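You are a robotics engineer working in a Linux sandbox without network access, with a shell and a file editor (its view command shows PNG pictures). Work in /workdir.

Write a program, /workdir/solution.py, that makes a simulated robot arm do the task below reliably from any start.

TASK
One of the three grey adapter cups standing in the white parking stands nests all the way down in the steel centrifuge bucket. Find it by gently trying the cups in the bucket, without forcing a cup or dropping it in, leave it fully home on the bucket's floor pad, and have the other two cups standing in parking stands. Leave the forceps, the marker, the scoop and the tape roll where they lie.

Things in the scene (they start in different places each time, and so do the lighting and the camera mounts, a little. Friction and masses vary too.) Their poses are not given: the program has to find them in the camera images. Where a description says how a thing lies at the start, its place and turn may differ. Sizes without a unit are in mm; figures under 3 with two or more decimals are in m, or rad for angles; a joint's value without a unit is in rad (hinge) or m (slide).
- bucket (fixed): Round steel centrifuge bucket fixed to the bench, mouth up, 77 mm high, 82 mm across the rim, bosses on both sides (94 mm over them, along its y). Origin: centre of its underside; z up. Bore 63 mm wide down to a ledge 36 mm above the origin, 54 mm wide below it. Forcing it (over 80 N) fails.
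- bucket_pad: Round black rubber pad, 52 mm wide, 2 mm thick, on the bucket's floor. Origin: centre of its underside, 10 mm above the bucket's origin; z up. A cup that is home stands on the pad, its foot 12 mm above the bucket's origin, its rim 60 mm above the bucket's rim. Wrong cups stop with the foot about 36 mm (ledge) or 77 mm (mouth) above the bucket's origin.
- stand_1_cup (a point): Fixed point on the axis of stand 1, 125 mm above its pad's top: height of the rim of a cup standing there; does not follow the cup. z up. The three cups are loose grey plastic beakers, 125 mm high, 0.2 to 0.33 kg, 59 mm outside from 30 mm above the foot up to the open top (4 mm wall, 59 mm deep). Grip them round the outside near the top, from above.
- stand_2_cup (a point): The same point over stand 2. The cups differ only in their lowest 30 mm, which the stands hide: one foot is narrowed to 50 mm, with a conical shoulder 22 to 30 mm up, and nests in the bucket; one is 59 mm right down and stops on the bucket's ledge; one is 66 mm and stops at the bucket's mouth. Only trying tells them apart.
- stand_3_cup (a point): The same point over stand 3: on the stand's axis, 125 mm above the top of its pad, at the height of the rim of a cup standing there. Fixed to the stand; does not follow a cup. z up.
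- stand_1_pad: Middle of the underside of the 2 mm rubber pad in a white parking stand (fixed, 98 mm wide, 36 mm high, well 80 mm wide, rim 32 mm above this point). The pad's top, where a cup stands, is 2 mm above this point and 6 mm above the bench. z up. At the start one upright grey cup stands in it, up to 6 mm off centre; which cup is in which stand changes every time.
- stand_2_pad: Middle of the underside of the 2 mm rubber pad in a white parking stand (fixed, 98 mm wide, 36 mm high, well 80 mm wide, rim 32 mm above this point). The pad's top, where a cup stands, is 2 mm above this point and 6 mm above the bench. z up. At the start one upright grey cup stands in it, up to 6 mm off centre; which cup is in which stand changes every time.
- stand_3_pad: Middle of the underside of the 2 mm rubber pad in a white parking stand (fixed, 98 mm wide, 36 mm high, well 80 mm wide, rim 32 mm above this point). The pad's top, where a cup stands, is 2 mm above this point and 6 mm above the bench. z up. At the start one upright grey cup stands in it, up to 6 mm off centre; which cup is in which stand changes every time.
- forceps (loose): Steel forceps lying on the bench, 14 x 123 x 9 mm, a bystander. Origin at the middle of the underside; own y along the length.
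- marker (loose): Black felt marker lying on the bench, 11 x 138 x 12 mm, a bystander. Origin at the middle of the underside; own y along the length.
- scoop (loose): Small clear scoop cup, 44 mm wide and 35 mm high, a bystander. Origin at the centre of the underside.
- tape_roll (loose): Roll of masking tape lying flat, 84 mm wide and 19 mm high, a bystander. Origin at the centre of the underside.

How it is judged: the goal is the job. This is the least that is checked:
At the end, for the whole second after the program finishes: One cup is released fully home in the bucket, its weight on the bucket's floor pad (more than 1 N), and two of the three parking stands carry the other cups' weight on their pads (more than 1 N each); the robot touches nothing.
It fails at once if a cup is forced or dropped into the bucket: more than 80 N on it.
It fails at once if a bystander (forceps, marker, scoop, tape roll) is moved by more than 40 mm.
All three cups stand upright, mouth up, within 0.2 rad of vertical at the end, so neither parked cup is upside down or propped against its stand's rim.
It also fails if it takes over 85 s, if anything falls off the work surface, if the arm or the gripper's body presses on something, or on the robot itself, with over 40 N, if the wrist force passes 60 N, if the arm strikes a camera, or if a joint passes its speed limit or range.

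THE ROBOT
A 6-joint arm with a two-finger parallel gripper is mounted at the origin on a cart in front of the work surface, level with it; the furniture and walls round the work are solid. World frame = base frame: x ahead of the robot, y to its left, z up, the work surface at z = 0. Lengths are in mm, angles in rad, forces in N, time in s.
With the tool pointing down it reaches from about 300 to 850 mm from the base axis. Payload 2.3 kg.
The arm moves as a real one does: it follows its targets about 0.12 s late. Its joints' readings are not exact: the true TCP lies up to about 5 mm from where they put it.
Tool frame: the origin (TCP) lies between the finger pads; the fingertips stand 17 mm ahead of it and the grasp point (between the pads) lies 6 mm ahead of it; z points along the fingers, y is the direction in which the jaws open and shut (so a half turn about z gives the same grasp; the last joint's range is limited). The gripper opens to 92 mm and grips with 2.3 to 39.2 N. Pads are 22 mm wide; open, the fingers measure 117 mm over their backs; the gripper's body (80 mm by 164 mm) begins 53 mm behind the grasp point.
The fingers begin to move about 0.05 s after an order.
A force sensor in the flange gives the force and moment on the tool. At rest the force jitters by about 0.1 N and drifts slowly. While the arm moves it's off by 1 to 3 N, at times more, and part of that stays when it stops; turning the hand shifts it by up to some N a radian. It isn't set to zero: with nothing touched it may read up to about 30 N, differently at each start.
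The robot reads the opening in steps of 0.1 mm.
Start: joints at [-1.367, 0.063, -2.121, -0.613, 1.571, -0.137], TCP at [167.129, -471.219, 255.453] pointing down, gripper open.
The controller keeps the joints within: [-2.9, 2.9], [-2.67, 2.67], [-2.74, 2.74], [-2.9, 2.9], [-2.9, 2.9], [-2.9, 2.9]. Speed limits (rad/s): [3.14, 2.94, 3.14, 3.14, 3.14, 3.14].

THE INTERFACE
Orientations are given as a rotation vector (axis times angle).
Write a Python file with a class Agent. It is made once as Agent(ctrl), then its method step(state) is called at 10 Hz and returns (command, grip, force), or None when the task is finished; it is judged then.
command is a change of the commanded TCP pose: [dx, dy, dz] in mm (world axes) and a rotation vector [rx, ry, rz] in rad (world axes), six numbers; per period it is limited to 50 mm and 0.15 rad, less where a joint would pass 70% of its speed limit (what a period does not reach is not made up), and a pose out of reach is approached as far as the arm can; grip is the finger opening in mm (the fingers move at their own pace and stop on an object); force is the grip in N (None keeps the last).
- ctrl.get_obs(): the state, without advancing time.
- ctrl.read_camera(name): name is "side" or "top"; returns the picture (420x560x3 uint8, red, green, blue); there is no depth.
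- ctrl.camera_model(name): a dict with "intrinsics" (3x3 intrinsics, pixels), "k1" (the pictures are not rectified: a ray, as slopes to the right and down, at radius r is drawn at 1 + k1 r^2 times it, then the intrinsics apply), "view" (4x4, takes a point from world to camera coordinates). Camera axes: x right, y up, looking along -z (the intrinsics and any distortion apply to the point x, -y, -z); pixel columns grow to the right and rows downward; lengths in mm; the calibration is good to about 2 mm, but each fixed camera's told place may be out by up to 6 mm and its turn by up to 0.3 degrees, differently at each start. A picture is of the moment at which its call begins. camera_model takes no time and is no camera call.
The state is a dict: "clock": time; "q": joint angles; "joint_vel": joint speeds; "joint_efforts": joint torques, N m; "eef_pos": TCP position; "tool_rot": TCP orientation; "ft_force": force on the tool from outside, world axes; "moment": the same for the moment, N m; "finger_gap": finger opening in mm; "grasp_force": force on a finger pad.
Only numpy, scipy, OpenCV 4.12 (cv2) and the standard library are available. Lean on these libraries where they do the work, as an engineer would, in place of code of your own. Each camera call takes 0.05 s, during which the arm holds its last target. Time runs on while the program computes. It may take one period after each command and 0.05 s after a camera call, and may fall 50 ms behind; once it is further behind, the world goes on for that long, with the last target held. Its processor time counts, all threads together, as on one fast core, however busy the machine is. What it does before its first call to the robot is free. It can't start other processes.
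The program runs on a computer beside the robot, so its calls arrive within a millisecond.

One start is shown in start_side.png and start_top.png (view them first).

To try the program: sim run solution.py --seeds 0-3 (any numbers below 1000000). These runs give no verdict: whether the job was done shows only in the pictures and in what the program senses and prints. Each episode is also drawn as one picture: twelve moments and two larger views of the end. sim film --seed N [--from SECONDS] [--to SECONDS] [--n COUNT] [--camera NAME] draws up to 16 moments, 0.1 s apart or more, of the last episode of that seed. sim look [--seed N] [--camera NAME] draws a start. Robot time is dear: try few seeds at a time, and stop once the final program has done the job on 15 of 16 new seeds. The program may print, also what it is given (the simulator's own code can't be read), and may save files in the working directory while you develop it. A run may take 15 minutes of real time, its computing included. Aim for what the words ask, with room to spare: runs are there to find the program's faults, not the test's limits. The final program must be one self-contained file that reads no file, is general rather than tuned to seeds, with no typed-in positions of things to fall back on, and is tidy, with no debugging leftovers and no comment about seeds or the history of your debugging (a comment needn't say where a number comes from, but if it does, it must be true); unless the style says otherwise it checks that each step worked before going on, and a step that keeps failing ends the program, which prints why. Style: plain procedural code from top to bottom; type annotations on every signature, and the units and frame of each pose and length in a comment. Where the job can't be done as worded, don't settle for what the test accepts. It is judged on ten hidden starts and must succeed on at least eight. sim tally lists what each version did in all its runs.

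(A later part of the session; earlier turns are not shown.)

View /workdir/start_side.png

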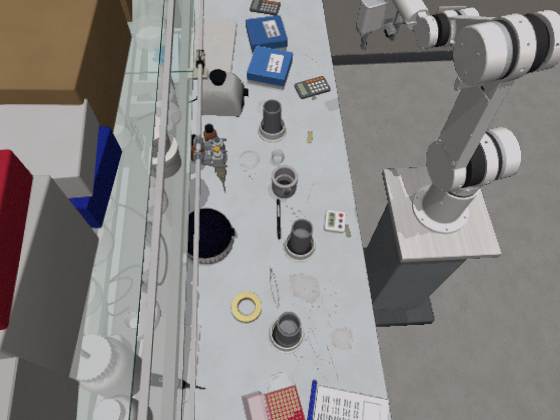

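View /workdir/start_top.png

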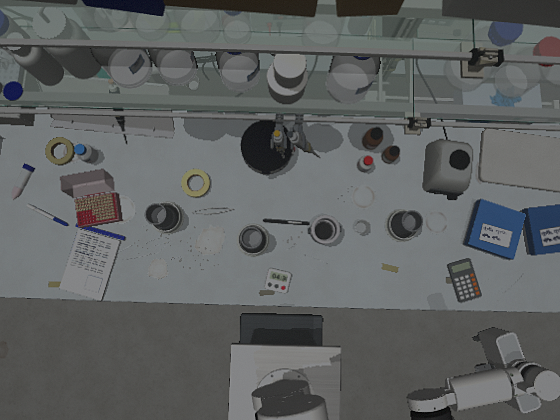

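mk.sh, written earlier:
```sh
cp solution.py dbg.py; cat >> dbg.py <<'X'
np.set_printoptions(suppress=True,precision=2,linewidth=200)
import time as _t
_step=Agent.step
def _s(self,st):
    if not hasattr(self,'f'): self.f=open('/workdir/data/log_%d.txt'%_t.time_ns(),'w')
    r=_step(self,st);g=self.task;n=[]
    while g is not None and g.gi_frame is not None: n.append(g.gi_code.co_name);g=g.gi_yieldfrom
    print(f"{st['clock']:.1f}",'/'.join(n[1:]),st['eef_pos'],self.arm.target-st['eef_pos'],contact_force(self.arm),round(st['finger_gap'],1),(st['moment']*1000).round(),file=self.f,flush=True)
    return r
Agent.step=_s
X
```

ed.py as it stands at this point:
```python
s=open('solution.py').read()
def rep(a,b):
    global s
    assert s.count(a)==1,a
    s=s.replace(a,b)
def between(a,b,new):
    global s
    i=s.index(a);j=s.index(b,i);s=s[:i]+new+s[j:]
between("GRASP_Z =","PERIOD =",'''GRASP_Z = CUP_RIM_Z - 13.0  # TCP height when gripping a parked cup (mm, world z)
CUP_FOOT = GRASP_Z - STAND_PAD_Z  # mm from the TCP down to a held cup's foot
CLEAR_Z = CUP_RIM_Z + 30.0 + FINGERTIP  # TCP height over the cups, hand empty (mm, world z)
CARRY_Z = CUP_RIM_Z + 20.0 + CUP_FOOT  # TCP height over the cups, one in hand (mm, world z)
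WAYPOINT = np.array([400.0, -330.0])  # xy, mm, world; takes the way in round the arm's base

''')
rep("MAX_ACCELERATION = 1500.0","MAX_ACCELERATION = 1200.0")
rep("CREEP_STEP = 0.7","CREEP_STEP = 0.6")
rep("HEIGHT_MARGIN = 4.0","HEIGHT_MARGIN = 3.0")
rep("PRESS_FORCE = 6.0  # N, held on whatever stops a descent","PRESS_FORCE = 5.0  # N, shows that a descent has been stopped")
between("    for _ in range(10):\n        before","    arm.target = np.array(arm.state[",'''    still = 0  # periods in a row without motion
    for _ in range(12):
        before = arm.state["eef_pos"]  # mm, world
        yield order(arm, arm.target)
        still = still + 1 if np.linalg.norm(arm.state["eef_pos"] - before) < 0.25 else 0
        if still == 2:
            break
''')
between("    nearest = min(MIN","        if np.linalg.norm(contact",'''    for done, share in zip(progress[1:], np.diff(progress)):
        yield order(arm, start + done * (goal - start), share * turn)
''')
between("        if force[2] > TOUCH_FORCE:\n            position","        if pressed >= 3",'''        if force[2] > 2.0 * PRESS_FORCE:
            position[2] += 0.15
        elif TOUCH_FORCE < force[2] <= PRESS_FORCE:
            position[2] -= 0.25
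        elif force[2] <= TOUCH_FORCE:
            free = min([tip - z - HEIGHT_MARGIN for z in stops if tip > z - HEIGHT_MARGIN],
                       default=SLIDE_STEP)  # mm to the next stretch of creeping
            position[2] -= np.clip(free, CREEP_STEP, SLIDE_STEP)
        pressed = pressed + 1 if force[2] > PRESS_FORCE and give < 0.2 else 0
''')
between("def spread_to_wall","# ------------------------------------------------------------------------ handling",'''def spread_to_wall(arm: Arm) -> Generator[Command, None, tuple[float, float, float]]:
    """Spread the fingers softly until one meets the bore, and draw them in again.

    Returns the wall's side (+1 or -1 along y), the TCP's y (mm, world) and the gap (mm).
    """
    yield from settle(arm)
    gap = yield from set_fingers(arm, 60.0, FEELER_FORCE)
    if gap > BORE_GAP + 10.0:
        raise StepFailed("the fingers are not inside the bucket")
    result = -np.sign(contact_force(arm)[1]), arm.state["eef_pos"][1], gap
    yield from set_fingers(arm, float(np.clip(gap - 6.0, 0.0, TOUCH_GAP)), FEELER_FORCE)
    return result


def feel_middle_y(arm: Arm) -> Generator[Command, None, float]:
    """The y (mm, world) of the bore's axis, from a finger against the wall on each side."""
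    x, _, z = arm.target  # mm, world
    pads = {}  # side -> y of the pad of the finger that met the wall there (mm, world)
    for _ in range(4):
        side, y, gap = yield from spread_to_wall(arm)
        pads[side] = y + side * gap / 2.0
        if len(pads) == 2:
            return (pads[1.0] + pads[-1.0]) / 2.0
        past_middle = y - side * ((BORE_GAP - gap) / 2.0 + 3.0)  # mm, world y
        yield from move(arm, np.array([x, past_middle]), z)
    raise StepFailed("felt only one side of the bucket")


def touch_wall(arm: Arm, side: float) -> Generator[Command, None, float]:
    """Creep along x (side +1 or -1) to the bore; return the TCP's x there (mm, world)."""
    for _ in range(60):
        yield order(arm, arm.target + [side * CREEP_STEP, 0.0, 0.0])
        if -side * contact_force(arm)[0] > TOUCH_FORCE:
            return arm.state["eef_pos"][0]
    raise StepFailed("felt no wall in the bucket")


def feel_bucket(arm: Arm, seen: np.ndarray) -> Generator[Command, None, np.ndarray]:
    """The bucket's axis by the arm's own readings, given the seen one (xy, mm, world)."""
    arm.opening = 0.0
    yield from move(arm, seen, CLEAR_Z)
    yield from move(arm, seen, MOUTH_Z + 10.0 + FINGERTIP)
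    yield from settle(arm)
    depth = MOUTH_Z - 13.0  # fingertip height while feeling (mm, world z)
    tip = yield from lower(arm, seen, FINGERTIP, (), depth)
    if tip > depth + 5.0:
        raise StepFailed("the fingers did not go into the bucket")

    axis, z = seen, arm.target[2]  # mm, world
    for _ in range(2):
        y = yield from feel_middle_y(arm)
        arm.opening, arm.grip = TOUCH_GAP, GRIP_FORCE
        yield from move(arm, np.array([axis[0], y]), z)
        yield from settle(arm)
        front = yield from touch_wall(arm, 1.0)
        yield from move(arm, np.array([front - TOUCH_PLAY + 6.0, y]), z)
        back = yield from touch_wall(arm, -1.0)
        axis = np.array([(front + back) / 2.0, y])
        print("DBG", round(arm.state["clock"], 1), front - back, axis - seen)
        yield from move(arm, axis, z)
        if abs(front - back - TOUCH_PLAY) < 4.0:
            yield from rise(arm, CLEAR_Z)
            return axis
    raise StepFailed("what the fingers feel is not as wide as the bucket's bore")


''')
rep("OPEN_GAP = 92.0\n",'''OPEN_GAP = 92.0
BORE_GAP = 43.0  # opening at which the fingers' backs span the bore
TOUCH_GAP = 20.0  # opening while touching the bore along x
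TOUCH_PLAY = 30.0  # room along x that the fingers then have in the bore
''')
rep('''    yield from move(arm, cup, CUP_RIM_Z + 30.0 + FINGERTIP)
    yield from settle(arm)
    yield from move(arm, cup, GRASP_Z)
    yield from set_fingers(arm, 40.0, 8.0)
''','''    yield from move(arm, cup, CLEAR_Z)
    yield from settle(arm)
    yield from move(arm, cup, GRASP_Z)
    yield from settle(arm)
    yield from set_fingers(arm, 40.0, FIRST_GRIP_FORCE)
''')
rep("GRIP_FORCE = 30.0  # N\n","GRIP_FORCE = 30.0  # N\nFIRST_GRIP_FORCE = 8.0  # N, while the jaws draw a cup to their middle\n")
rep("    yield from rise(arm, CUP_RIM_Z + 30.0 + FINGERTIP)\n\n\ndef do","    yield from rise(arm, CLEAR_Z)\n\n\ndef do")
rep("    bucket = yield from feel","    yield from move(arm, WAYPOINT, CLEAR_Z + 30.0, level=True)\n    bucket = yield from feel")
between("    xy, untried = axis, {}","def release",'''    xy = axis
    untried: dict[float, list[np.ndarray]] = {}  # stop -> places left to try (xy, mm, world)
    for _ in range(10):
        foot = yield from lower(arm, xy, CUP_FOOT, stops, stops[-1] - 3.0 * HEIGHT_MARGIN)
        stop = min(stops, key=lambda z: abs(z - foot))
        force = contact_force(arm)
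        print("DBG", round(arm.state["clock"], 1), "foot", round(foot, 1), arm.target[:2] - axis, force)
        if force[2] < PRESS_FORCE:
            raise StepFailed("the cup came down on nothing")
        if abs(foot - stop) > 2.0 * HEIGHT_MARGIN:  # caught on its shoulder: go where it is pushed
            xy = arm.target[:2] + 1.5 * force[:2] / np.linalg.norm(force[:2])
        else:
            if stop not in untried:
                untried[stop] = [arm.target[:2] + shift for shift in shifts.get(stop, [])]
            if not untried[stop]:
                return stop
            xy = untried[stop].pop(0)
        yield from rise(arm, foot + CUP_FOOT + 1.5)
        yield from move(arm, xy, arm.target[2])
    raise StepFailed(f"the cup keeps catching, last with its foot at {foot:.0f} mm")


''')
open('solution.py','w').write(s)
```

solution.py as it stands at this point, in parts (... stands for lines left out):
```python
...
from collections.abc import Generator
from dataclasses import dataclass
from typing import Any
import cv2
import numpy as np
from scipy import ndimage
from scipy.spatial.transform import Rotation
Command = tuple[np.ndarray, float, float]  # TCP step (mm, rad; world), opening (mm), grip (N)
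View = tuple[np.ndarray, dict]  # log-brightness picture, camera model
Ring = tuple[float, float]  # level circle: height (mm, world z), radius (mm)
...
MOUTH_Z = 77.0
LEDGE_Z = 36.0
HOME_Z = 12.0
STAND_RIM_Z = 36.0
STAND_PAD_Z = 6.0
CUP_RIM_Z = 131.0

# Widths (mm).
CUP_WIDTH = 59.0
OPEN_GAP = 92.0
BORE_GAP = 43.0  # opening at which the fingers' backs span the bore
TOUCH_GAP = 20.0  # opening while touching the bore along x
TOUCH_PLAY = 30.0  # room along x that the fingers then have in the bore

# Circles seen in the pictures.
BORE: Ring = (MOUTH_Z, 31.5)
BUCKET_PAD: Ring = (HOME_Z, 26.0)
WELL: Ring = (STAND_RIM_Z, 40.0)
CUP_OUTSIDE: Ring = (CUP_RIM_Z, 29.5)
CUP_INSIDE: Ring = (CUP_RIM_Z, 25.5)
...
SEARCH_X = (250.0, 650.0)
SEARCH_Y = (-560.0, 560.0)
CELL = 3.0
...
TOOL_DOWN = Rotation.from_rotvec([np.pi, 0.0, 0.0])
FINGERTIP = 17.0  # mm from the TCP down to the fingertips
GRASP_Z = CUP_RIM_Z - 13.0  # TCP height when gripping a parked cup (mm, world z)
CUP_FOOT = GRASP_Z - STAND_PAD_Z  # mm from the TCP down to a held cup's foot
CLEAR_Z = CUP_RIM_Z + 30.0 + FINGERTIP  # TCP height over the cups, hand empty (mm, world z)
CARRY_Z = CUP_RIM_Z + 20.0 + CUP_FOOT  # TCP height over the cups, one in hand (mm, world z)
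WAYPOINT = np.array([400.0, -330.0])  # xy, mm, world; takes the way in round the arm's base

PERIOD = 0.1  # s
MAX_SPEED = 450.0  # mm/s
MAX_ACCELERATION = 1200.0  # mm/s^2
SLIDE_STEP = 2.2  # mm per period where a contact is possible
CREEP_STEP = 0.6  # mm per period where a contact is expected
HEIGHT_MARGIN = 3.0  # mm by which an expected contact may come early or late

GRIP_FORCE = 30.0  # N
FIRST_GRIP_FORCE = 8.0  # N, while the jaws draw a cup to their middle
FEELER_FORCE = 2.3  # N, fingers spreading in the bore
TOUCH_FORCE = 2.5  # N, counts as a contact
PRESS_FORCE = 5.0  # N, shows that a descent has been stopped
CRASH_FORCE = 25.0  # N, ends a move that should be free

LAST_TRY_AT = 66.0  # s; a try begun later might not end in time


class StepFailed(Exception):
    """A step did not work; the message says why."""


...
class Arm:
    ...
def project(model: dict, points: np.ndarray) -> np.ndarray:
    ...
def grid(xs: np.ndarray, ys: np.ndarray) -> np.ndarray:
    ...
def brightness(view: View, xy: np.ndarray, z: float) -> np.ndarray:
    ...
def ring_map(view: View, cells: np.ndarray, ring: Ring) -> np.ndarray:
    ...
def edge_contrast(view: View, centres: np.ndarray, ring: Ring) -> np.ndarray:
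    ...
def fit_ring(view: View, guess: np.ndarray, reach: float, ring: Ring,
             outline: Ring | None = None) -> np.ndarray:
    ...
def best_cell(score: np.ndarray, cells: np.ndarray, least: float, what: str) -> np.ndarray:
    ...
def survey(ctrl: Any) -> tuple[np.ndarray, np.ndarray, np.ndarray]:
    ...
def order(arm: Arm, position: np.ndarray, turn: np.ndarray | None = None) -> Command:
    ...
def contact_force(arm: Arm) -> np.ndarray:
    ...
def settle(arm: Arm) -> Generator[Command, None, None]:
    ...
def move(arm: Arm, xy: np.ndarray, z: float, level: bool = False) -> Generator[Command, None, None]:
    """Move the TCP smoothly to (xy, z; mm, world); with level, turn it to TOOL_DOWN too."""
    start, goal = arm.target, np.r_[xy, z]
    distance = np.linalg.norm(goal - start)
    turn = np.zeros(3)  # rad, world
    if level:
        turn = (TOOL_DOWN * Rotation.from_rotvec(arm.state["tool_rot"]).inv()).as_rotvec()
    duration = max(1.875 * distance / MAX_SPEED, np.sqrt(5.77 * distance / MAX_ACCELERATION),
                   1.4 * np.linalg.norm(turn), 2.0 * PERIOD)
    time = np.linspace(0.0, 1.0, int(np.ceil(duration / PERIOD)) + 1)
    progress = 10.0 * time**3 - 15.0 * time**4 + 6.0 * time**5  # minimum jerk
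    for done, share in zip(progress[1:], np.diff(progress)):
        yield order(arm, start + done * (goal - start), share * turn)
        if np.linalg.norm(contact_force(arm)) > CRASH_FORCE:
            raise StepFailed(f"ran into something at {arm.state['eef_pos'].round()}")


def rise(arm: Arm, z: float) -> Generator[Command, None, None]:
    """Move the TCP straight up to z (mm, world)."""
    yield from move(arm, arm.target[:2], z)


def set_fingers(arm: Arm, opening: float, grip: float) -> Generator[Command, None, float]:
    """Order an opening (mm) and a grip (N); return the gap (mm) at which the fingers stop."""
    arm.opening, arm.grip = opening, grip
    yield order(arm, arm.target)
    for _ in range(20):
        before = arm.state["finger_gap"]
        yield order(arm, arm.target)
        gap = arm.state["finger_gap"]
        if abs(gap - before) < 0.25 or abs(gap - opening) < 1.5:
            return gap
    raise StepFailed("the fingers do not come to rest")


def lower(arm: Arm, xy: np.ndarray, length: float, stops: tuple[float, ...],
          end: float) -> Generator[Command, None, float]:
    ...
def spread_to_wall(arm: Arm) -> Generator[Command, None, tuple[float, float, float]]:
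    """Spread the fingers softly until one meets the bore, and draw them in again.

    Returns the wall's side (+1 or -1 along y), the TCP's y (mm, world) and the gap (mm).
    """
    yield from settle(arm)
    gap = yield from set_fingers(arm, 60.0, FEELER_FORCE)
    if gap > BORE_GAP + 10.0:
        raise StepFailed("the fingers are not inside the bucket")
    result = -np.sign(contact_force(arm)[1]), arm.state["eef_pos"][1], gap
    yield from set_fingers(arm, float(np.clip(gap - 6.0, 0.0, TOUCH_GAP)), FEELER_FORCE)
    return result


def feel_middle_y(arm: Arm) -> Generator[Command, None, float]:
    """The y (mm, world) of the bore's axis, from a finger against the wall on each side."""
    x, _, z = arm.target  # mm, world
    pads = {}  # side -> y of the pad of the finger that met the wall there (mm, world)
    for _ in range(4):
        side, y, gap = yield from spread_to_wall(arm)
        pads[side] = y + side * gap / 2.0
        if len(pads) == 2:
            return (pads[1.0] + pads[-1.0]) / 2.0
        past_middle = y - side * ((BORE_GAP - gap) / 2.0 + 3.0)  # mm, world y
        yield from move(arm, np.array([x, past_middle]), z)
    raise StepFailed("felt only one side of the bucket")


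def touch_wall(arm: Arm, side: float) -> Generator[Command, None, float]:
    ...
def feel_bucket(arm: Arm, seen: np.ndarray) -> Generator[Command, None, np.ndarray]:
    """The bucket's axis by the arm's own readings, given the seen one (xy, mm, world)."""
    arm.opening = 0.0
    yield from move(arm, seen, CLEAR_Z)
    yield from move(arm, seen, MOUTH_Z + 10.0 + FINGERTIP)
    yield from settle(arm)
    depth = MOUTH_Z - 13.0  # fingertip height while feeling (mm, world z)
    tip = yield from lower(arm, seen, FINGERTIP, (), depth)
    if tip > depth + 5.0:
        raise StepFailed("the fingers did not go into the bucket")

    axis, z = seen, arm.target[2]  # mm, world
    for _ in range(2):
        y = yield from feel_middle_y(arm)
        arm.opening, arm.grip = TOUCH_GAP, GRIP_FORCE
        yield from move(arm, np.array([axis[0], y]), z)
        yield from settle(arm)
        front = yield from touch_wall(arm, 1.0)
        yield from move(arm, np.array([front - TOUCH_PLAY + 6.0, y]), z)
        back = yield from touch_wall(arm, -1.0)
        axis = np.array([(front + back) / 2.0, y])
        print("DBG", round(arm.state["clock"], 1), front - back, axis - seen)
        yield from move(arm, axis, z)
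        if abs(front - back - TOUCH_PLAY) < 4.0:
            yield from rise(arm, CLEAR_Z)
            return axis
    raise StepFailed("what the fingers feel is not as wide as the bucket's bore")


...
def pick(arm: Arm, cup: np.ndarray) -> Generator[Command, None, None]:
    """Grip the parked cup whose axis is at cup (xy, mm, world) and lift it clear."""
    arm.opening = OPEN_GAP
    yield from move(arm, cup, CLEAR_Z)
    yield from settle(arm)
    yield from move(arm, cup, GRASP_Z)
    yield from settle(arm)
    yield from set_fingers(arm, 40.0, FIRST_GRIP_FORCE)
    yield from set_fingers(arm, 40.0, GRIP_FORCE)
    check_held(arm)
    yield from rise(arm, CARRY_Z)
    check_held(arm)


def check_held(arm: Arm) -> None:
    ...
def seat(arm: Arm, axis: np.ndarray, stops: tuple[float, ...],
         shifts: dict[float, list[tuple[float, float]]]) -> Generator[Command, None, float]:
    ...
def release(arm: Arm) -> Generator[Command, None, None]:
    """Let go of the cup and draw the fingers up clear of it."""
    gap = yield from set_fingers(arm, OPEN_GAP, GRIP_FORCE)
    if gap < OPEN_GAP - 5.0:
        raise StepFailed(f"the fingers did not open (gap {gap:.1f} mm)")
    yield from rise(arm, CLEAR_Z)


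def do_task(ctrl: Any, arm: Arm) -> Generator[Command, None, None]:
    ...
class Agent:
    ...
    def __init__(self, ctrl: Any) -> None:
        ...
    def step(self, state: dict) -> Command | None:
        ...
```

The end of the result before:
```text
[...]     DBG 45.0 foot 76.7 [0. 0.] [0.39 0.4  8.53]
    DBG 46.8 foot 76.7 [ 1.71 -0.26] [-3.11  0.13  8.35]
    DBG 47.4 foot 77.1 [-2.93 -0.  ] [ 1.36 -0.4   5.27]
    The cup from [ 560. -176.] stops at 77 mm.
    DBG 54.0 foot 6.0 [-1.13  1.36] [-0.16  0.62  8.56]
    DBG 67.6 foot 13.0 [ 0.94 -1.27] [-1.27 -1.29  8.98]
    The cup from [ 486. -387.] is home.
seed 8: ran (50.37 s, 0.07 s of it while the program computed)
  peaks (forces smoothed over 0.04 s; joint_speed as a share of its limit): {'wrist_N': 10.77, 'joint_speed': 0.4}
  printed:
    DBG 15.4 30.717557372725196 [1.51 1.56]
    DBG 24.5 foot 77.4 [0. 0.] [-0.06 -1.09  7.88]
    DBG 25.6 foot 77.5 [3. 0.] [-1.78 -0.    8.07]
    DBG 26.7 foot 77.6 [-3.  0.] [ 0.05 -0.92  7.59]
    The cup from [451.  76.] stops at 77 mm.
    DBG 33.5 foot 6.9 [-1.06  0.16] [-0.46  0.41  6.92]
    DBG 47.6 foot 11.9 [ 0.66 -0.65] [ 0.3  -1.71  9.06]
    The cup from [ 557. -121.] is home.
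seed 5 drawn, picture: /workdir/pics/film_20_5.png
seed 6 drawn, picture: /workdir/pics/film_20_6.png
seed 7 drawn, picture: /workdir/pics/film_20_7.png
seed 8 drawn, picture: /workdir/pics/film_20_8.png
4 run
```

```bash
cd /workdir; cat > an.py <<'E'
import glob,re,sys,numpy as np,collections
for f in sorted(glob.glob('data/log_*')):
    L=open(f).read().splitlines()
    F=[np.array(re.findall(r'\[(.*?)\]',l)[2].split(),float) for l in L]
    n=[np.linalg.norm(x) for x in F];i=int(np.argmax(n))
    print(f,L[-1][:5],'peak',L[i][:120])
    if len(sys.argv)>1: print(dict(collections.Counter(l.split()[1] for l in L)))
E
python3 an.py 1; for f in data/log_*; do if tail -1 $f | grep -q '^26'; then sed -n '1,125p' $f | cut -c1-135; fi; done
```

View /workdir/pics/film_20_7.png

```text
data/log_1799216449390196342.txt 26.3  peak 24.7 seat/lower [ 546.01 -298.39  124.26] [-0.82  0.31 -0.26] [-2.33  1.89  8.63] 58.4 [1069.  595. -311.]
{'move': 18, 'feel_bucket/move': 24, 'feel_bucket/settle': 11, 'feel_bucket/lower': 12, 'feel_bucket/feel_middle_y/spread_to_wall/settle': 10, 'feel_bucket/feel_middle_y/spread_to_wall/set_fingers': 13, 'feel_bucket/feel_middle_y/move': 2, 'feel_bucket/touch_wall': 32, 'feel_bucket/rise/move': 7, 'pick/move': 17, 'pick/settle': 8, 'pick/set_fingers': 7, 'pick/rise/move': 9, 'seat/move': 17, 'seat/settle': 5, 'seat/lower': 54, 'release/set_fingers': 4, 'release/rise/move': 6, 'settle': 5, '[': 1}
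data/log_1799216449550349152.txt 69.1  peak 53.7 seat/lower [ 560.35 -176.3   117.99] [-1.28  1.52  0.31] [-2.92  3.3  11.56] 58.6 [554. 463. -28.]
{'move': 18, 'feel_bucket/move': 34, 'feel_bucket/settle': 13, 'feel_bucket/lower': 11, 'feel_bucket/feel_middle_y/spread_to_wall/settle': 8, 'feel_bucket/feel_middle_y/spread_to_wall/set_fingers': 15, 'feel_bucket/feel_middle_y/move': 3, 'feel_bucket/touch_wall': 36, 'feel_bucket/rise/move': 7, 'pick/move': 61, 'pick/settle': 28, 'pick/set_fingers': 21, 'pick/rise/move': 27, 'seat/move': 112, 'seat/settle': 26, 'seat/lower': 208, 'seat/rise/move': 12, 'rise/move': 14, 'release/set_fingers': 12, 'release/rise/move': 18, 'settle': 5, '[566.23': 1}
data/log_1799216450088906146.txt 48.2  peak 46.3 seat/lower [ 455.81 -212.25  124.2 ] [-1.54  1.06  0.1 ] [-4.18  3.45 12.53] 58.8 [501. 742. 233.]
{'move': 18, 'feel_bucket/move': 24, 'feel_bucket/settle': 14, 'feel_bucket/lower': 11, 'feel_bucket/feel_middle_y/spread_to_wall/settle': 9, 'feel_bucket/feel_middle_y/spread_to_wall/set_fingers': 12, 'feel_bucket/feel_middle_y/move': 2, 'feel_bucket/touch_wall': 38, 'feel_bucket/rise/move': 7, 'pick/move': 46, 'pick/settle': 18, 'pick/set_fingers': 14, 'pick/rise/move': 18, 'seat/move': 60, 'seat/settle': 15, 'seat/lower': 137, 'seat/rise/move': 4, 'rise/move': 8, 'release/set_fingers': 8, 'release/rise/move': 12, 'settle': 5, '[': 1}
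data/log_1799216450107857702.txt 49.1  peak 33.1 seat/lower [451.44  76.24 118.88] [-1.74  0.19 -0.68] [-4.32  0.71 12.02] 58.4 [125. 936. -83.]
{'move': 18, 'feel_bucket/move': 43, 'feel_bucket/settle': 15, 'feel_bucket/lower': 11, 'feel_bucket/feel_middle_y/spread_to_wall/settle': 9, 'feel_bucket/feel_middle_y/spread_to_wall/set_fingers': 14, 'feel_bucket/feel_middle_y/move': 2, 'feel_bucket/touch_wall': 43, 'feel_bucket/rise/move': 7, 'pick/move': 34, 'pick/settle': 24, 'pick/set_fingers': 14, 'pick/rise/move': 18, 'seat/move': 65, 'seat/settle': 22, 'seat/lower': 115, 'seat/rise/move': 4, 'rise/move': 6, 'release/set_fingers': 8, 'release/rise/move': 12, 'settle': 5, '[452.68': 1}
0.0 move [ 167.04 -470.77  254.91] [ 0.37  0.22 -0.07] [0. 0. 0.] 91.9 [ 237.  100. -224.]
0.3 move [ 167.04 -470.77  254.91] [ 2.69  1.62 -0.54] [-0.01 -0.09 -0.07] 91.9 [ 236.  110. -229.]
0.4 move [ 167.31 -470.68  254.95] [ 8.    4.9  -1.71] [-0.22  0.66 -0.15] 91.9 [ 243.  100. -254.]
0.5 move [ 169.71 -469.81  255.12] [15.13  9.79 -3.79] [-0.93 -0.76  0.4 ] 91.9 [ 207.  148. -209.]
0.6 move [ 175.33 -466.51  254.08] [23.14 14.73 -5.49] [-0.47 -0.62  1.01] 91.9 [ 229.  166. -234.]
0.7 move [ 184.8  -460.62  251.95] [31.13 19.39 -6.89] [-0.87 -0.04  0.45] 91.9 [ 221.  166. -235.]
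0.8 move [ 198.15 -452.52  249.24] [38.41 23.76 -8.33] [-2.28 -0.45  0.09] 91.9 [ 216.  170. -242.]
0.9 move [ 215.18 -442.27  246.23] [44.27 27.34 -9.93] [-1.09 -0.44 -0.77] 91.9 [ 210.  135. -261.]
1.0 move [ 235.4  -430.11  242.74] [ 48.11  29.73 -11.29] [-2.01  0.34  0.17] 91.9 [ 227.  176. -292.]
1.1 move [ 257.92 -416.46  238.26] [ 49.67  30.62 -11.65] [-2.06 -0.08  0.76] 91.9 [ 213.  202. -299.]
1.2 move [ 281.67 -402.    233.34] [ 48.81  29.99 -11.34] [-1.47 -0.12  0.18] 91.9 [ 217.  169. -299.]
1.3 move [ 305.48 -387.33  228.24] [ 45.63  27.78 -10.4 ] [-2.47 -0.31  0.43] 91.9 [ 201.  196. -318.]
1.4 move [ 327.77 -372.6   222.46] [40.79 23.61 -8.13] [-3.73 -0.12  0.48] 91.9 [ 202.  208. -320.]
1.5 move [ 348.39 -359.93  218.03] [33.81 19.18 -6.45] [-3.72 -1.64  0.61] 91.9 [ 190.  193. -335.]
1.6 move [ 366.12 -349.32  214.51] [25.62 14.32 -4.84] [-4.55 -1.28  0.4 ] 91.9 [ 192.  198. -335.]
1.7 move [ 380.06 -340.84  211.6 ] [17.26  9.21 -3.06] [-4.6  -0.38 -0.5 ] 91.9 [ 215.  196. -359.]
1.8 move [ 390.   -334.8   209.54] [ 9.63  4.58 -1.46] [-4.64 -0.62 -0.46] 91.9 [ 213.  207. -359.]
1.9 move [ 396.08 -331.68  208.67] [ 3.92  1.68 -0.67] [-4.41 -0.35  0.11] 91.9 [ 200.  214. -353.]
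2.0 feel_bucket/move [ 398.9  -330.61  208.56] [ 2.82  1.01 -0.9 ] [-4.05 -0.96 -0.2 ] 91.9 [ 189.  209. -331.]
2.1 feel_bucket/move [ 399.8  -330.43  208.66] [11.64  3.06 -2.95] [-5.09 -0.63 -0.24] 88.9 [ 196.  236. -374.]
2.2 feel_bucket/move [ 402.24 -329.93  208.53] [29.18  7.17 -6.83] [-4.97 -0.99 -0.06] 77.6 [ 173.  283. -357.]
2.3 feel_bucket/move [ 411.74 -327.9   207.18] [ 47.66  11.59 -11.08] [-5.   -1.35  0.5 ] 64.8 [ 161.  285. -348.]
2.4 feel_bucket/move [ 430.88 -323.79  203.48] [ 59.47  14.6  -13.58] [-5.08 -1.   -0.19] 51.6 [ 173.  279. -356.]
2.5 feel_bucket/move [ 457.63 -317.89  197.85] [ 60.69  15.15 -13.55] [-3.82 -1.61  0.45] 38.6 [ 186.  255. -346.]
2.6 feel_bucket/move [ 487.96 -311.19  191.5 ] [ 50.35  13.05 -11.21] [-4.63 -0.71  1.02] 25.5 [ 194.  229. -373.]
2.7 feel_bucket/move [ 515.89 -304.59  185.09] [32.14  8.69 -6.75] [-3.64 -0.94 -0.21] 12.3 [ 161.  212. -352.]
2.8 feel_bucket/move [ 536.69 -299.57  180.27] [13.06  4.07 -2.27] [-4.13 -1.21  0.73] 2.1 [ 189.  178. -360.]
2.9 feel_bucket/move [ 547.66 -296.76  177.7 ] [ 2.09  1.26 -2.33] [-3.88 -0.9  -0.09] 0.5 [ 181.  186. -350.]
3.0 feel_bucket/move [ 549.89 -295.87  177.38] [ -0.14   0.37 -14.91] [-4.25 -0.83  0.32] 0.5 [ 194.  225. -335.]
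3.1 feel_bucket/move [ 550.53 -296.31  176.98] [ -0.78   0.81 -35.98] [-4.24 -0.88  1.24] 0.5 [ 179.  233. -327.]
3.2 feel_bucket/move [ 551.58 -297.04  168.07] [ -1.83   1.54 -48.54] [-3.45 -0.41  2.2 ] 0.5 [ 188.  210. -339.]
3.3 feel_bucket/move [ 551.06 -296.69  147.26] [ -1.31   1.19 -40.64] [-4.06 -0.63  0.49] 0.5 [ 187.  212. -349.]
3.4 feel_bucket/move [ 549.57 -295.67  123.44] [  0.18   0.17 -19.44] [-4.45 -0.4   0.74] 0.5 [ 178.  229. -339.]
3.5 feel_bucket/settle [ 548.3  -294.79  106.86] [ 1.45 -0.71 -2.86] [-3.73 -1.5  -1.24] 0.5 [ 176.  212. -334.]
3.6 feel_bucket/settle [ 548.66 -295.04  102.75] [ 1.09 -0.46  1.25] [-4.39 -1.18 -0.17] 0.5 [ 168.  221. -339.]
3.7 feel_bucket/settle [ 549.59 -295.68  104.81] [ 0.16  0.18 -0.81] [-5.02 -0.46 -0.09] 0.5 [ 189.  235. -370.]
3.8 feel_bucket/settle [ 549.97 -295.93  106.08] [-0.22  0.43 -2.08] [-4.48 -1.15 -0.14] 0.5 [ 196.  208. -339.]
3.9 feel_bucket/settle [ 549.97 -295.93  106.09] [-0.22  0.43 -2.09] [-4.47 -0.85 -0.51] 0.5 [ 201.  214. -355.]
4.0 feel_bucket/lower [ 550.04 -295.98  105.96] [-0.29  0.48 -2.2 ] [0. 0. 0.] 0.5 [ 203.  218. -355.]
4.1 feel_bucket/lower [ 550.14 -296.06  105.41] [-0.39  0.56 -3.85] [0.07 0.23 0.47] 0.5 [ 205.  220. -345.]
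4.2 feel_bucket/lower [ 550.44 -296.26  103.98] [-0.69  0.76 -4.62] [0.46 0.01 0.71] 0.5 [ 188.  207. -337.]
4.3 feel_bucket/lower [ 550.29 -296.15  101.25] [-0.54  0.65 -4.09] [ 0.17 -0.06  1.01] 0.5 [ 176.  216. -339.]
4.4 feel_bucket/lower [ 549.79 -295.81   98.22] [-0.04  0.31 -3.26] [ 0.   -0.11  0.62] 0.5 [ 173.  225. -325.]
4.5 feel_bucket/lower [ 549.58 -295.67   95.8 ] [ 0.17  0.17 -3.04] [ 0.13 -0.77  0.68] 0.5 [ 170.  223. -322.]
4.6 feel_bucket/lower [ 549.59 -295.68   93.72] [ 0.16  0.18 -3.16] [-0.05 -0.49  1.18] 0.5 [ 159.  235. -328.]
4.7 feel_bucket/lower [ 549.59 -295.68   91.58] [ 0.16  0.18 -3.22] [-0.09 -0.18  0.76] 0.5 [ 176.  220. -344.]
4.8 feel_bucket/lower [ 549.53 -295.67   89.33] [ 0.22  0.17 -3.17] [0.01 0.38 1.23] 0.5 [ 170.  245. -351.]
4.9 feel_bucket/lower [ 549.5  -295.64   87.09] [ 0.25  0.14 -3.13] [0.07 0.07 0.74] 0.5 [ 177.  228. -342.]
5.0 feel_bucket/lower [ 549.49 -295.64   84.88] [ 0.26  0.14 -3.12] [-0.63  0.28  1.41] 0.5 [ 177.  249. -369.]
5.1 feel_bucket/lower [ 549.48 -295.64   82.68] [ 0.27  0.14 -3.12] [ 0.13 -0.    0.98] 0.5 [ 177.  228. -353.]
5.2 feel_bucket/feel_middle_y/spread_to_wall/settle [ 549.48 -295.63   80.48] [ 0.27  0.13 -0.92] [-0.35  0.14  0.82] 0.5 [ 177.  231. 
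5.3 feel_bucket/feel_middle_y/spread_to_wall/settle [ 549.37 -295.56   78.36] [0.38 0.06 1.2 ] [-0.02  0.01  1.22] 0.5 [ 158.  248. -35
5.4 feel_bucket/feel_middle_y/spread_to_wall/settle [ 549.25 -295.48   77.61] [ 0.5  -0.02  1.95] [-0.65  0.37  1.36] 0.5 [ 165.  258. 
5.5 feel_bucket/feel_middle_y/spread_to_wall/settle [ 549.36 -295.47   77.7 ] [ 0.39 -0.03  1.86] [-0.35  0.36  1.71] 0.5 [ 159.  257. 
5.6 feel_bucket/feel_middle_y/spread_to_wall/set_fingers [ 549.42 -295.36   77.7 ] [0. 0. 0.] [0. 0. 0.] 0.5 [ 159.  248. -347.]
5.7 feel_bucket/feel_middle_y/spread_to_wall/set_fingers [ 549.43 -295.33   77.7 ] [-0.02 -0.03  0.  ] [-0.06 -0.26 -0.15] 3.3 [ 164.  
5.8 feel_bucket/feel_middle_y/spread_to_wall/set_fingers [ 549.44 -295.33   77.73] [-0.02 -0.03 -0.03] [-0.3  -0.21 -0.22] 14.6 [ 165. 
5.9 feel_bucket/feel_middle_y/spread_to_wall/set_fingers [ 549.48 -295.36   77.89] [-0.07  0.   -0.19] [ 0.18 -0.35 -0.2 ] 27.6 [ 169. 
6.0 feel_bucket/feel_middle_y/spread_to_wall/set_fingers [ 549.27 -296.01   78.17] [ 0.14  0.65 -0.47] [ 0.1  -4.49 -2.2 ] 35.1 [-666. 
6.1 feel_bucket/feel_middle_y/spread_to_wall/set_fingers [ 549.27 -296.03   78.18] [ 0.15  0.67 -0.48] [-0.41 -4.43 -2.14] 35.3 [-687. 
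6.2 feel_bucket/feel_middle_y/spread_to_wall/set_fingers [ 549.27 -296.03   78.19] [ 0.15  0.67 -0.48] [-0.09 -4.33 -2.31] 35.3 [-691. 
6.3 feel_bucket/feel_middle_y/move [ 549.26 -296.03   78.19] [ 0.32 -3.1   0.45] [ 0.22 -4.31 -2.29] 35.3 [-694.  298. -396.]
6.4 feel_bucket/feel_middle_y/move [ 549.58 -295.52   78.16] [ 0.17 -7.37  1.4 ] [-0.26 -0.24 -0.62] 31.4 [ 182.  233. -349.]
6.5 feel_bucket/feel_middle_y/spread_to_wall/settle [ 549.53 -297.3    78.52] [ 0.22 -5.59  1.04] [-0.55  0.23 -1.73] 22.1 [ 220.  225.
6.6 feel_bucket/feel_middle_y/spread_to_wall/settle [ 550.42 -301.53   80.54] [-0.67 -1.37 -0.98] [ 0.69 -0.5  -1.69] 20.3 [ 188.  193.
6.7 feel_bucket/feel_middle_y/spread_to_wall/settle [ 550.65 -303.21   81.29] [-0.9   0.31 -1.72] [ 0.37  0.11 -1.44] 20.0 [ 200.  201.
6.8 feel_bucket/feel_middle_y/spread_to_wall/settle [ 550.4  -303.18   80.86] [-0.65  0.28 -1.3 ] [ 0.51  0.35 -1.47] 20.0 [ 217.  206.
6.9 feel_bucket/feel_middle_y/spread_to_wall/settle [ 550.3  -303.1    80.52] [-0.55  0.21 -0.96] [ 0.23  0.15 -1.18] 20.0 [ 211.  213.
7.0 feel_bucket/feel_middle_y/spread_to_wall/settle [ 550.25 -303.06   80.36] [-0.5   0.17 -0.8 ] [ 0.27  0.32 -1.2 ] 20.0 [ 200.  211.
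7.1 feel_bucket/feel_middle_y/spread_to_wall/set_fingers [ 550.25 -303.04   80.31] [0. 0. 0.] [0. 0. 0.] 20.0 [ 206.  211. -347.]
7.2 feel_bucket/feel_middle_y/spread_to_wall/set_fingers [ 550.17 -303.16   80.29] [0.08 0.13 0.02] [-0.13 -0.48  0.27] 22.8 [ 195.  21
7.3 feel_bucket/feel_middle_y/spread_to_wall/set_fingers [ 550.23 -302.8    80.17] [ 0.02 -0.24  0.15] [-2.58  4.81  4.83] 30.3 [1057. 
7.4 feel_bucket/feel_middle_y/spread_to_wall/set_fingers [ 550.14 -302.65   80.04] [ 0.11 -0.39  0.27] [-0.58  3.76  3.91] 30.6 [ 959. 
7.5 feel_bucket/feel_middle_y/spread_to_wall/set_fingers [ 550.14 -302.65   80.04] [ 0.1  -0.39  0.27] [-0.54  3.68  4.04] 30.6 [ 961. 
7.6 feel_bucket/feel_middle_y/spread_to_wall/set_fingers [ 550.14 -302.64   80.03] [ 0.1  -0.4   0.28] [-0.84  3.63  4.1 ] 30.6 [ 959. 
7.7 feel_bucket/move [ 550.14 -302.64   80.04] [-0.15  2.03 -0.1 ] [-0.57  3.68  4.26] 30.6 [ 967.  330. -303.]
7.8 feel_bucket/move [ 549.33 -301.93   79.2 ] [0.42 3.75 0.36] [ 0.11 -1.33  0.22] 31.0 [ 151.  235. -334.]
7.9 feel_bucket/settle [ 548.89 -301.43   78.84] [0.86 3.25 0.72] [-0.12 -1.07  0.29] 22.0 [ 180.  213. -342.]
8.0 feel_bucket/settle [ 548.4  -299.33   78.01] [1.35 1.16 1.55] [ 0.19 -1.11  0.3 ] 20.3 [ 175.  209. -323.]
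8.1 feel_bucket/settle [ 548.48 -298.29   78.05] [1.27 0.11 1.51] [-0.52 -1.45  0.26] 20.0 [ 168.  228. -333.]
8.2 feel_bucket/settle [ 548.82 -298.18   78.57] [0.93 0.   0.99] [-0.52 -1.55  0.52] 20.0 [ 167.  223. -339.]
8.3 feel_bucket/settle [ 548.97 -298.12   78.8 ] [ 0.78 -0.06  0.76] [-0.17 -1.14  0.26] 20.0 [ 179.  215. -343.]
8.4 feel_bucket/settle [ 549.06 -298.05   78.89] [ 0.69 -0.12  0.68] [-0.25 -1.25  0.04] 20.0 [ 186.  227. -342.]
8.5 feel_bucket/touch_wall [ 549.11 -298.01   78.93] [0.6 0.  0. ] [0. 0. 0.] 20.0 [ 202.  214. -347.]
8.6 feel_bucket/touch_wall [ 549.16 -297.94   78.95] [ 1.15 -0.07 -0.01] [ 0.12 -0.03  0.23] 20.0 [ 180.  229. -350.]
8.7 feel_bucket/touch_wall [ 549.72 -297.99   79.36] [ 1.19 -0.02 -0.43] [-0.03  0.09  0.25] 20.0 [ 197.  220. -342.]
8.8 feel_bucket/touch_wall [ 550.92 -298.37   80.33] [ 0.59  0.36 -1.4 ] [-0.5  -0.    0.48] 20.0 [ 183.  227. -363.]
8.9 feel_bucket/touch_wall [ 551.6  -298.41   80.32] [ 0.51  0.4  -1.39] [-0.28 -0.18  0.2 ] 20.0 [ 180.  233. -359.]
9.0 feel_bucket/touch_wall [ 551.97 -298.24   79.76] [ 0.74  0.23 -0.83] [0.23 0.55 0.41] 20.0 [ 199.  223. -349.]
9.1 feel_bucket/touch_wall [ 552.42 -298.15   79.39] [ 0.89  0.14 -0.46] [ 0.24  0.2  -0.28] 20.0 [ 193.  212. -341.]
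9.2 feel_bucket/touch_wall [ 553.01 -298.14   79.33] [ 0.9   0.13 -0.39] [-0.01 -0.43 -0.32] 20.0 [ 186.  222. -340.]
9.3 feel_bucket/touch_wall [ 553.62 -298.15   79.33] [ 0.9   0.14 -0.4 ] [-0.08 -0.86  0.07] 20.0 [ 173.  211. -327.]
9.4 feel_bucket/touch_wall [ 554.2  -298.14   79.31] [ 0.91  0.13 -0.38] [ 0.32 -1.04 -0.41] 20.0 [ 161.  210. -313.]
9.5 feel_bucket/touch_wall [ 554.78 -298.13   79.28] [ 0.93  0.12 -0.35] [ 0.01 -1.18 -0.02] 20.0 [ 165.  217. -312.]
9.6 feel_bucket/touch_wall [ 555.38 -298.12   79.26] [ 0.93  0.12 -0.33] [ 0.41 -0.69  0.29] 20.0 [ 155.  216. -327.]
9.7 feel_bucket/touch_wall [ 555.98 -298.12   79.25] [ 0.94  0.11 -0.32] [ 0.18 -0.55 -0.28] 20.0 [ 172.  209. -325.]
9.8 feel_bucket/touch_wall [ 556.57 -298.12   79.25] [ 0.94  0.11 -0.32] [-0.22 -0.32 -0.17] 20.0 [ 175.  221. -339.]
9.9 feel_bucket/touch_wall [ 557.17 -298.12   79.25] [ 0.94  0.11 -0.31] [-0.42 -0.01 -0.25] 20.0 [ 192.  229. -352.]
10.0 feel_bucket/touch_wall [ 557.76 -298.14   79.25] [ 0.95  0.13 -0.31] [ 0.06  0.43 -0.08] 20.0 [ 204.  218. -373.]
10.1 feel_bucket/touch_wall [ 558.35 -298.14   79.24] [ 0.96  0.14 -0.31] [-0.5   0.62  0.37] 20.0 [ 203.  234. -367.]
10.2 feel_bucket/touch_wall [ 558.95 -298.14   79.24] [ 0.96  0.13 -0.31] [-0.01  0.28  0.71] 20.0 [ 183.  237. -357.]
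10.3 feel_bucket/touch_wall [ 559.55 -298.14   79.24] [ 0.96  0.13 -0.31] [-0.6   0.07  0.47] 20.0 [ 181.  236. -363.]
10.4 feel_bucket/touch_wall [ 560.15 -298.14   79.24] [ 0.96  0.13 -0.31] [-0.95 -0.14  0.53] 20.0 [ 177.  264. -365.]
10.5 feel_bucket/move [ 560.44 -298.28   79.08] [-1.88  0.25 -0.09] [-3.93  0.35  2.24] 20.0 [ 208.  889. -290.]
10.6 feel_bucket/move [ 560.54 -298.37   78.99] [-11.77   0.28   0.26] [-5.32  0.18  2.64] 20.0 [ 226. 1147. -274.]
10.7 feel_bucket/move [ 559.38 -297.99   79.22] [-20.39  -0.17   0.28] [ 0.42 -0.41  0.59] 20.0 [ 177.  188. -356.]
10.8 feel_bucket/move [ 551.03 -297.45   79.01] [-14.59  -0.73   0.55] [ 1.5  -0.21  0.05] 20.0 [ 192.  168. -314.]
10.9 feel_bucket/touch_wall [ 540.26 -296.87   78.79] [-4.43 -1.3   0.77] [-0.2  -0.18  0.37] 20.0 [ 174.  260. -320.]
11.0 feel_bucket/touch_wall [ 536.21 -297.44   79.76] [-0.97 -0.74 -0.2 ] [-0.55  0.17 -0.04] 20.0 [ 204.  231. -352.]
11.1 feel_bucket/touch_wall [ 536.29 -298.3    80.5 ] [-1.66  0.13 -0.94] [ 0.48 -0.07  0.19] 20.0 [ 173.  213. -323.]
11.2 feel_bucket/touch_wall [ 536.36 -298.63   80.75] [-2.32  0.45 -1.19] [0.81 0.06 0.29] 20.0 [ 172.  195. -323.]
11.3 feel_bucket/touch_wall [ 535.6  -298.49   80.23] [-2.17  0.31 -0.67] [ 0.45 -0.03 -0.01] 20.0 [ 190.  204. -332.]
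11.4 feel_bucket/touch_wall [ 534.47 -298.16   79.4 ] [-1.63 -0.01  0.16] [ 0.38 -0.17  0.36] 20.0 [ 161.  230. -336.]
11.5 feel_bucket/touch_wall [ 533.69 -298.11   79.24] [-1.46 -0.07  0.32] [0.72 0.1  0.47] 20.0 [ 185.  205. -321.]
11.6 feel_bucket/touch_wall [ 533.17 -298.25   79.59] [-1.54  0.07 -0.03] [ 0.69 -0.1   0.04] 20.0 [ 182.  197. -319.]
11.7 feel_bucket/touch_wall [ 532.63 -298.32   79.84] [-1.59  0.14 -0.28] [0.77 0.07 0.55] 20.0 [ 177.  207. -321.]
11.8 feel_bucket/touch_wall [ 532.   -298.31   79.88] [-1.56  0.13 -0.32] [ 0.65 -0.27  0.08] 20.0 [ 175.  218. -327.]
11.9 feel_bucket/touch_wall [ 531.37 -298.29   79.85] [-1.53  0.12 -0.29] [ 0.67 -0.1   0.4 ] 20.0 [ 183.  219. -335.]
12.0 feel_bucket/touch_wall [ 530.76 -298.3    79.85] [-1.52  0.12 -0.29] [0.2  0.31 0.3 ] 20.0 [ 185.  213. -338.]
12.1 feel_bucket/move [ 530.32 -298.33   79.99] [ 2.31  0.15 -0.42] [ 2.75 -0.56 -1.19] 20.0 [  89. -309. -395.]
12.2 feel_bucket/move [ 530.22 -298.35   80.11] [11.77  0.18 -0.55] [ 4.23 -0.96 -2.7 ] 20.0 [  -6. -569. -407.]
12.3 feel_bucket/move [ 532.05 -298.67   80.05] [13.33  0.5  -0.49] [-0.53 -0.3   0.33] 20.0 [ 167.  289. -350.]
12.4 feel_bucket/rise/move [ 540.01 -299.25   80.56] [5.37 1.07 1.29] [-0.09  0.17  0.01] 20.0 [ 195.  191. -353.]
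12.5 feel_bucket/rise/move [ 545.8  -299.52   80.83] [-0.42  1.35 12.97] [ 0.77 -0.54  0.28] 20.0 [ 152.  183. -315.]
12.6 feel_bucket/rise/move [ 545.34 -298.3    81.38] [ 0.03  0.13 34.39] [ 0.64 -1.37 -0.46] 20.0 [ 167.  200. -321.]
```

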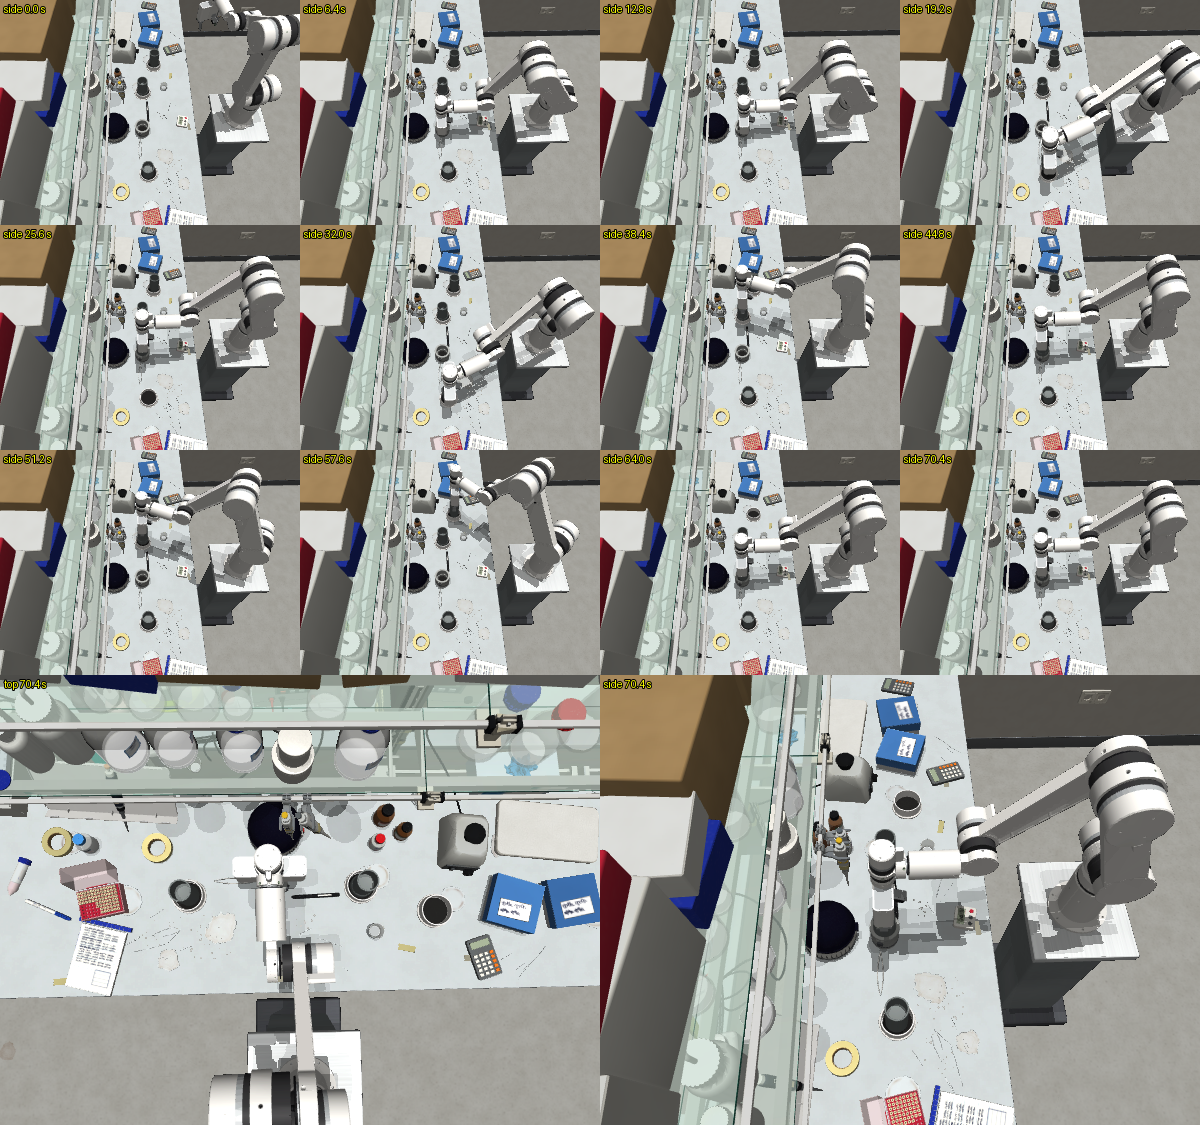

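```bash
cd /workdir; cat > ed2.py <<'E'
exec(open('ed.py').read().split('between("GRASP_Z')[0])
between("    duration = max(","        if np.linalg.norm(contact",'''    cruise = max(distance / TRAVEL_STEP, np.linalg.norm(turn) / TURN_STEP, 1.0)  # periods
    ramp = int(np.clip(np.sqrt(distance) / 2.0 + 0.5, 2, 6))  # periods
    shares = np.convolve(np.ones(int(np.ceil(cruise))), np.hanning(ramp + 2)[1:-1])
    shares /= shares.sum()
    for done, share in zip(np.cumsum(shares), shares):
        yield order(arm, start + done * (goal - start), share * turn)
''')
between("PERIOD =","SLIDE_STEP =",'''TRAVEL_STEP = 45.0  # mm per period in the open
TURN_STEP = 0.13  # rad per period
''')
between("def set_fingers","def lower",'''def set_gap(arm: Arm, opening: float) -> Generator[Command, None, None]:
    """Move the fingers, off whatever they press on, to an opening (mm)."""
    arm.opening = opening
    for _ in range(20):
        yield order(arm, arm.target)
        if abs(arm.state["finger_gap"] - opening) < 3.0:
            return
    raise StepFailed(f"the fingers are stuck at {arm.state['finger_gap']:.1f} mm")


def press_fingers(arm: Arm, opening: float, grip: float) -> Generator[Command, None, float]:
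    """Drive the fingers towards an opening (mm) with grip (N); return their gap (mm) at rest."""
    arm.opening, arm.grip = opening, grip
    yield order(arm, arm.target)
    for _ in range(20):
        before = arm.state["finger_gap"]
        yield order(arm, arm.target)
        if abs(arm.state["finger_gap"] - before) < 0.25:
            return arm.state["finger_gap"]
    raise StepFailed("the fingers do not come to rest")


''')
rep('''set_fingers(arm, 60.0, FEELER_FORCE)
    if gap > BORE_GAP + 10.0:''','''press_fingers(arm, BORE_GAP + 8.0, FEELER_FORCE)
    if gap > BORE_GAP + 6.0:''')
rep("set_fingers(arm, float(np.clip(gap - 6.0, 0.0, TOUCH_GAP)), FEELER_FORCE)","set_gap(arm, float(np.clip(gap - 6.0, 0.0, TOUCH_GAP)))")
rep("    x, _, z = arm.target  # mm, world\n","")
rep("np.array([x, past_middle]), z)","np.array([arm.target[0], past_middle]), arm.target[2])")
rep('''        arm.opening, arm.grip = TOUCH_GAP, GRIP_FORCE
        yield from move(arm, np.array([axis[0], y]), z)
''','''        yield from move(arm, np.array([axis[0], y]), z)
        arm.opening, arm.grip = TOUCH_GAP, GRIP_FORCE
''')
rep("set_fingers(arm, 40.0, FIRST","press_fingers(arm, CUP_WIDTH - 15.0, FIRST")
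rep("set_fingers(arm, 40.0, GRIP","press_fingers(arm, CUP_WIDTH - 15.0, GRIP")
between("    gap = yield from set_fingers(arm, OPEN_GAP","    yield from rise","    yield from set_gap(arm, OPEN_GAP)\n")
rep("TOUCH_PLAY = 30.0","TOUCH_PLAY = 30.5")
rep("LAST_TRY_AT = 66.0","LAST_TRY_AT = 69.0")
open('solution.py','w').write(s)
E
python3 ed2.py; sh mk.sh; rm data/log_*; sim run dbg.py --seeds 9-12; python3 an.py
```

```text
seed 9: ran (49.51 s, 0.11 s of it while the program computed)
  peaks (forces smoothed over 0.04 s; joint_speed as a share of its limit): {'wrist_N': 9.66, 'joint_speed': 0.45}
  printed:
    DBG 12.3 31.49976448552343 [-6.42 -9.49]
    DBG 23.7 foot 36.6 [-0.04  0.07] [-1.18  1.63  8.54]
    DBG 24.7 foot 36.7 [1.46 0.07] [-1.17  0.83  8.65]
    DBG 25.8 foot 36.6 [-1.33  0.07] [0.77 1.46 9.08]
    The cup from [ 464. -260.] stops at 36 mm.
    DBG 32.1 foot 7.1 [-0.04  1.45] [0.45 2.08 9.38]
    DBG 46.8 foot 11.9 [-1.06  0.76] [-0.84  0.43  6.7 ]
    The cup from [412. 142.] is home.
seed 10: ran (71.1 s, 0.1 s of it while the program computed)
  peaks (forces smoothed over 0.04 s; joint_speed as a share of its limit): {'wrist_N': 20.97, 'joint_speed': 0.4}
  printed:
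    DBG 12.2 30.475706678638517 [-2.96 -8.61]
    DBG 23.7 foot 36.2 [-0.01  0.02] [-0.69  1.51  8.28]
    DBG 25.1 foot 36.2 [0.45 0.75] [-1.4   0.01  8.3 ]
    DBG 26.2 foot 36.2 [-1.51  0.08] [-0.28  1.94  9.12]
    The cup from [ 444. -162.] stops at 36 mm.
    DBG 33.1 foot 6.5 [-1.22  1.32] [ 1.3  -0.92  7.32]
    DBG 43.0 foot 76.8 [-0.03  0.03] [-1.53  1.14  9.05]
    DBG 44.1 foot 76.9 [2.97 0.03] [-0.84  0.97  8.41]
    DBG 45.2 foot 76.8 [-3.06  0.14] [-0.27  2.38  7.96]
    The cup from [492.  63.] stops at 77 mm.
    DBG 52.4 foot 6.1 [-1.18  0.29] [1.33 0.32 5.64]
    DBG 68.4 foot 12.0 [-3.42  2.61] [-0.32 -2.66  5.99]
    The cup from [480. 307.] is home.
seed 11: ran (49.59 s, 0.09 s of it while the program computed)
  peaks (forces smoothed over 0.04 s; joint_speed as a share of its limit): {'wrist_N': 12.02, 'joint_speed': 0.47}
  printed:
    DBG 13.2 30.349160588713232 [-0.95 -2.81]
    DBG 22.6 foot 77.0 [-0.05 -0.02] [-1.49 -0.34 10.42]
    DBG 23.7 foot 77.0 [ 2.87 -0.03] [-2.32  0.01  9.42]
    DBG 24.8 foot 77.0 [-3.19 -0.07] [-2.13 -1.14  9.42]
    The cup from [347. 409.] stops at 77 mm.
    DBG 31.1 foot 6.1 [-1.16 -0.76] [1.47 2.51 7.71]
    DBG 46.5 foot 11.7 [ 0.71 -1.6 ] [-0.09 -1.75  9.1 ]
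    The cup from [ 359. -235.] is home.
seed 12: ran (71.72 s, 0.12 s of it while the program computed)
  peaks (forces smoothed over 0.04 s; joint_speed as a share of its limit): {'wrist_N': 9.03, 'joint_speed': 0.4}
  printed:
    DBG 13.1 30.419000126062826 [-1.36 -6.23]
    DBG 22.2 foot 76.9 [-0.03 -0.01] [-1.55 -0.35  9.32]
    DBG 23.3 foot 76.9 [ 2.7  -0.13] [-2.6 -1.1 10.1]
    DBG 27.0 foot 36.1 [-3.18 -0.09] [-2.04 -0.88  9.5 ]
    DBG 28.0 foot 36.1 [-1.78 -0.13] [-1.84  0.92  7.41]
    DBG 29.1 foot 36.1 [-4.71 -0.17] [-1.3  -1.26 10.75]
    The cup from [334. 377.] stops at 36 mm.
    DBG 35.9 foot 6.6 [ 0.4  -1.19] [ 1.14 -2.32  8.56]
    DBG 45.6 foot 76.7 [0. 0.] [-0.89 -1.03  8.94]
    DBG 46.7 foot 77.0 [2.89 0.03] [-2.24  0.63  7.56]
    DBG 47.8 foot 76.8 [-3.01 -0.04] [-0.75 -1.78  9.39]
    The cup from [474. -29.] stops at 77 mm.
    DBG 54.5 foot 6.1 [-0.44  0.73] [-1.6   2.66  9.53]
    DBG 69.0 foot 12.0 [ 0.44 -0.35] [-1.4  -1.93 11.26]
    The cup from [ 551. -277.] is home.
seed 9 drawn, picture: /workdir/pics/film_24_9.png
seed 10 drawn, picture: /workdir/pics/film_24_10.png
seed 11 drawn, picture: /workdir/pics/film_24_11.png
seed 12 drawn, picture: /workdir/pics/film_24_12.png
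4 run
data/log_1799216712853673130.txt 69.8  peak 64.4 seat/lower [ 454.67 -404.52  158.65] [-1.1  1.3 -1.7] [-11.38  10.41  20.17] 58.4 [2048. 2340.   44.]
data/log_1799216713175447623.txt 70.4  peak 69.0 release/set_gap [446.59 201.92 124.01] [-1.01 -0.37 -1.06] [-1.4  -1.93 11.26] 58.4 [-974.  503.  -34.]
data/log_1799216713461490264.txt 48.3  peak 30.7 seat/lower [346.76 409.07 118.03] [-1.15 -1.24  0.27] [-4.15 -3.61 14.09] 58.6 [-1484.   863.   -62.]
data/log_1799216715213929265.txt 48.2  peak 46.4 seat/lower [546.86 -58.31 123.9 ] [-1.49  0.67 -0.65] [-3.26  2.36 11.18] 58.7 [505. 621.  72.]
```

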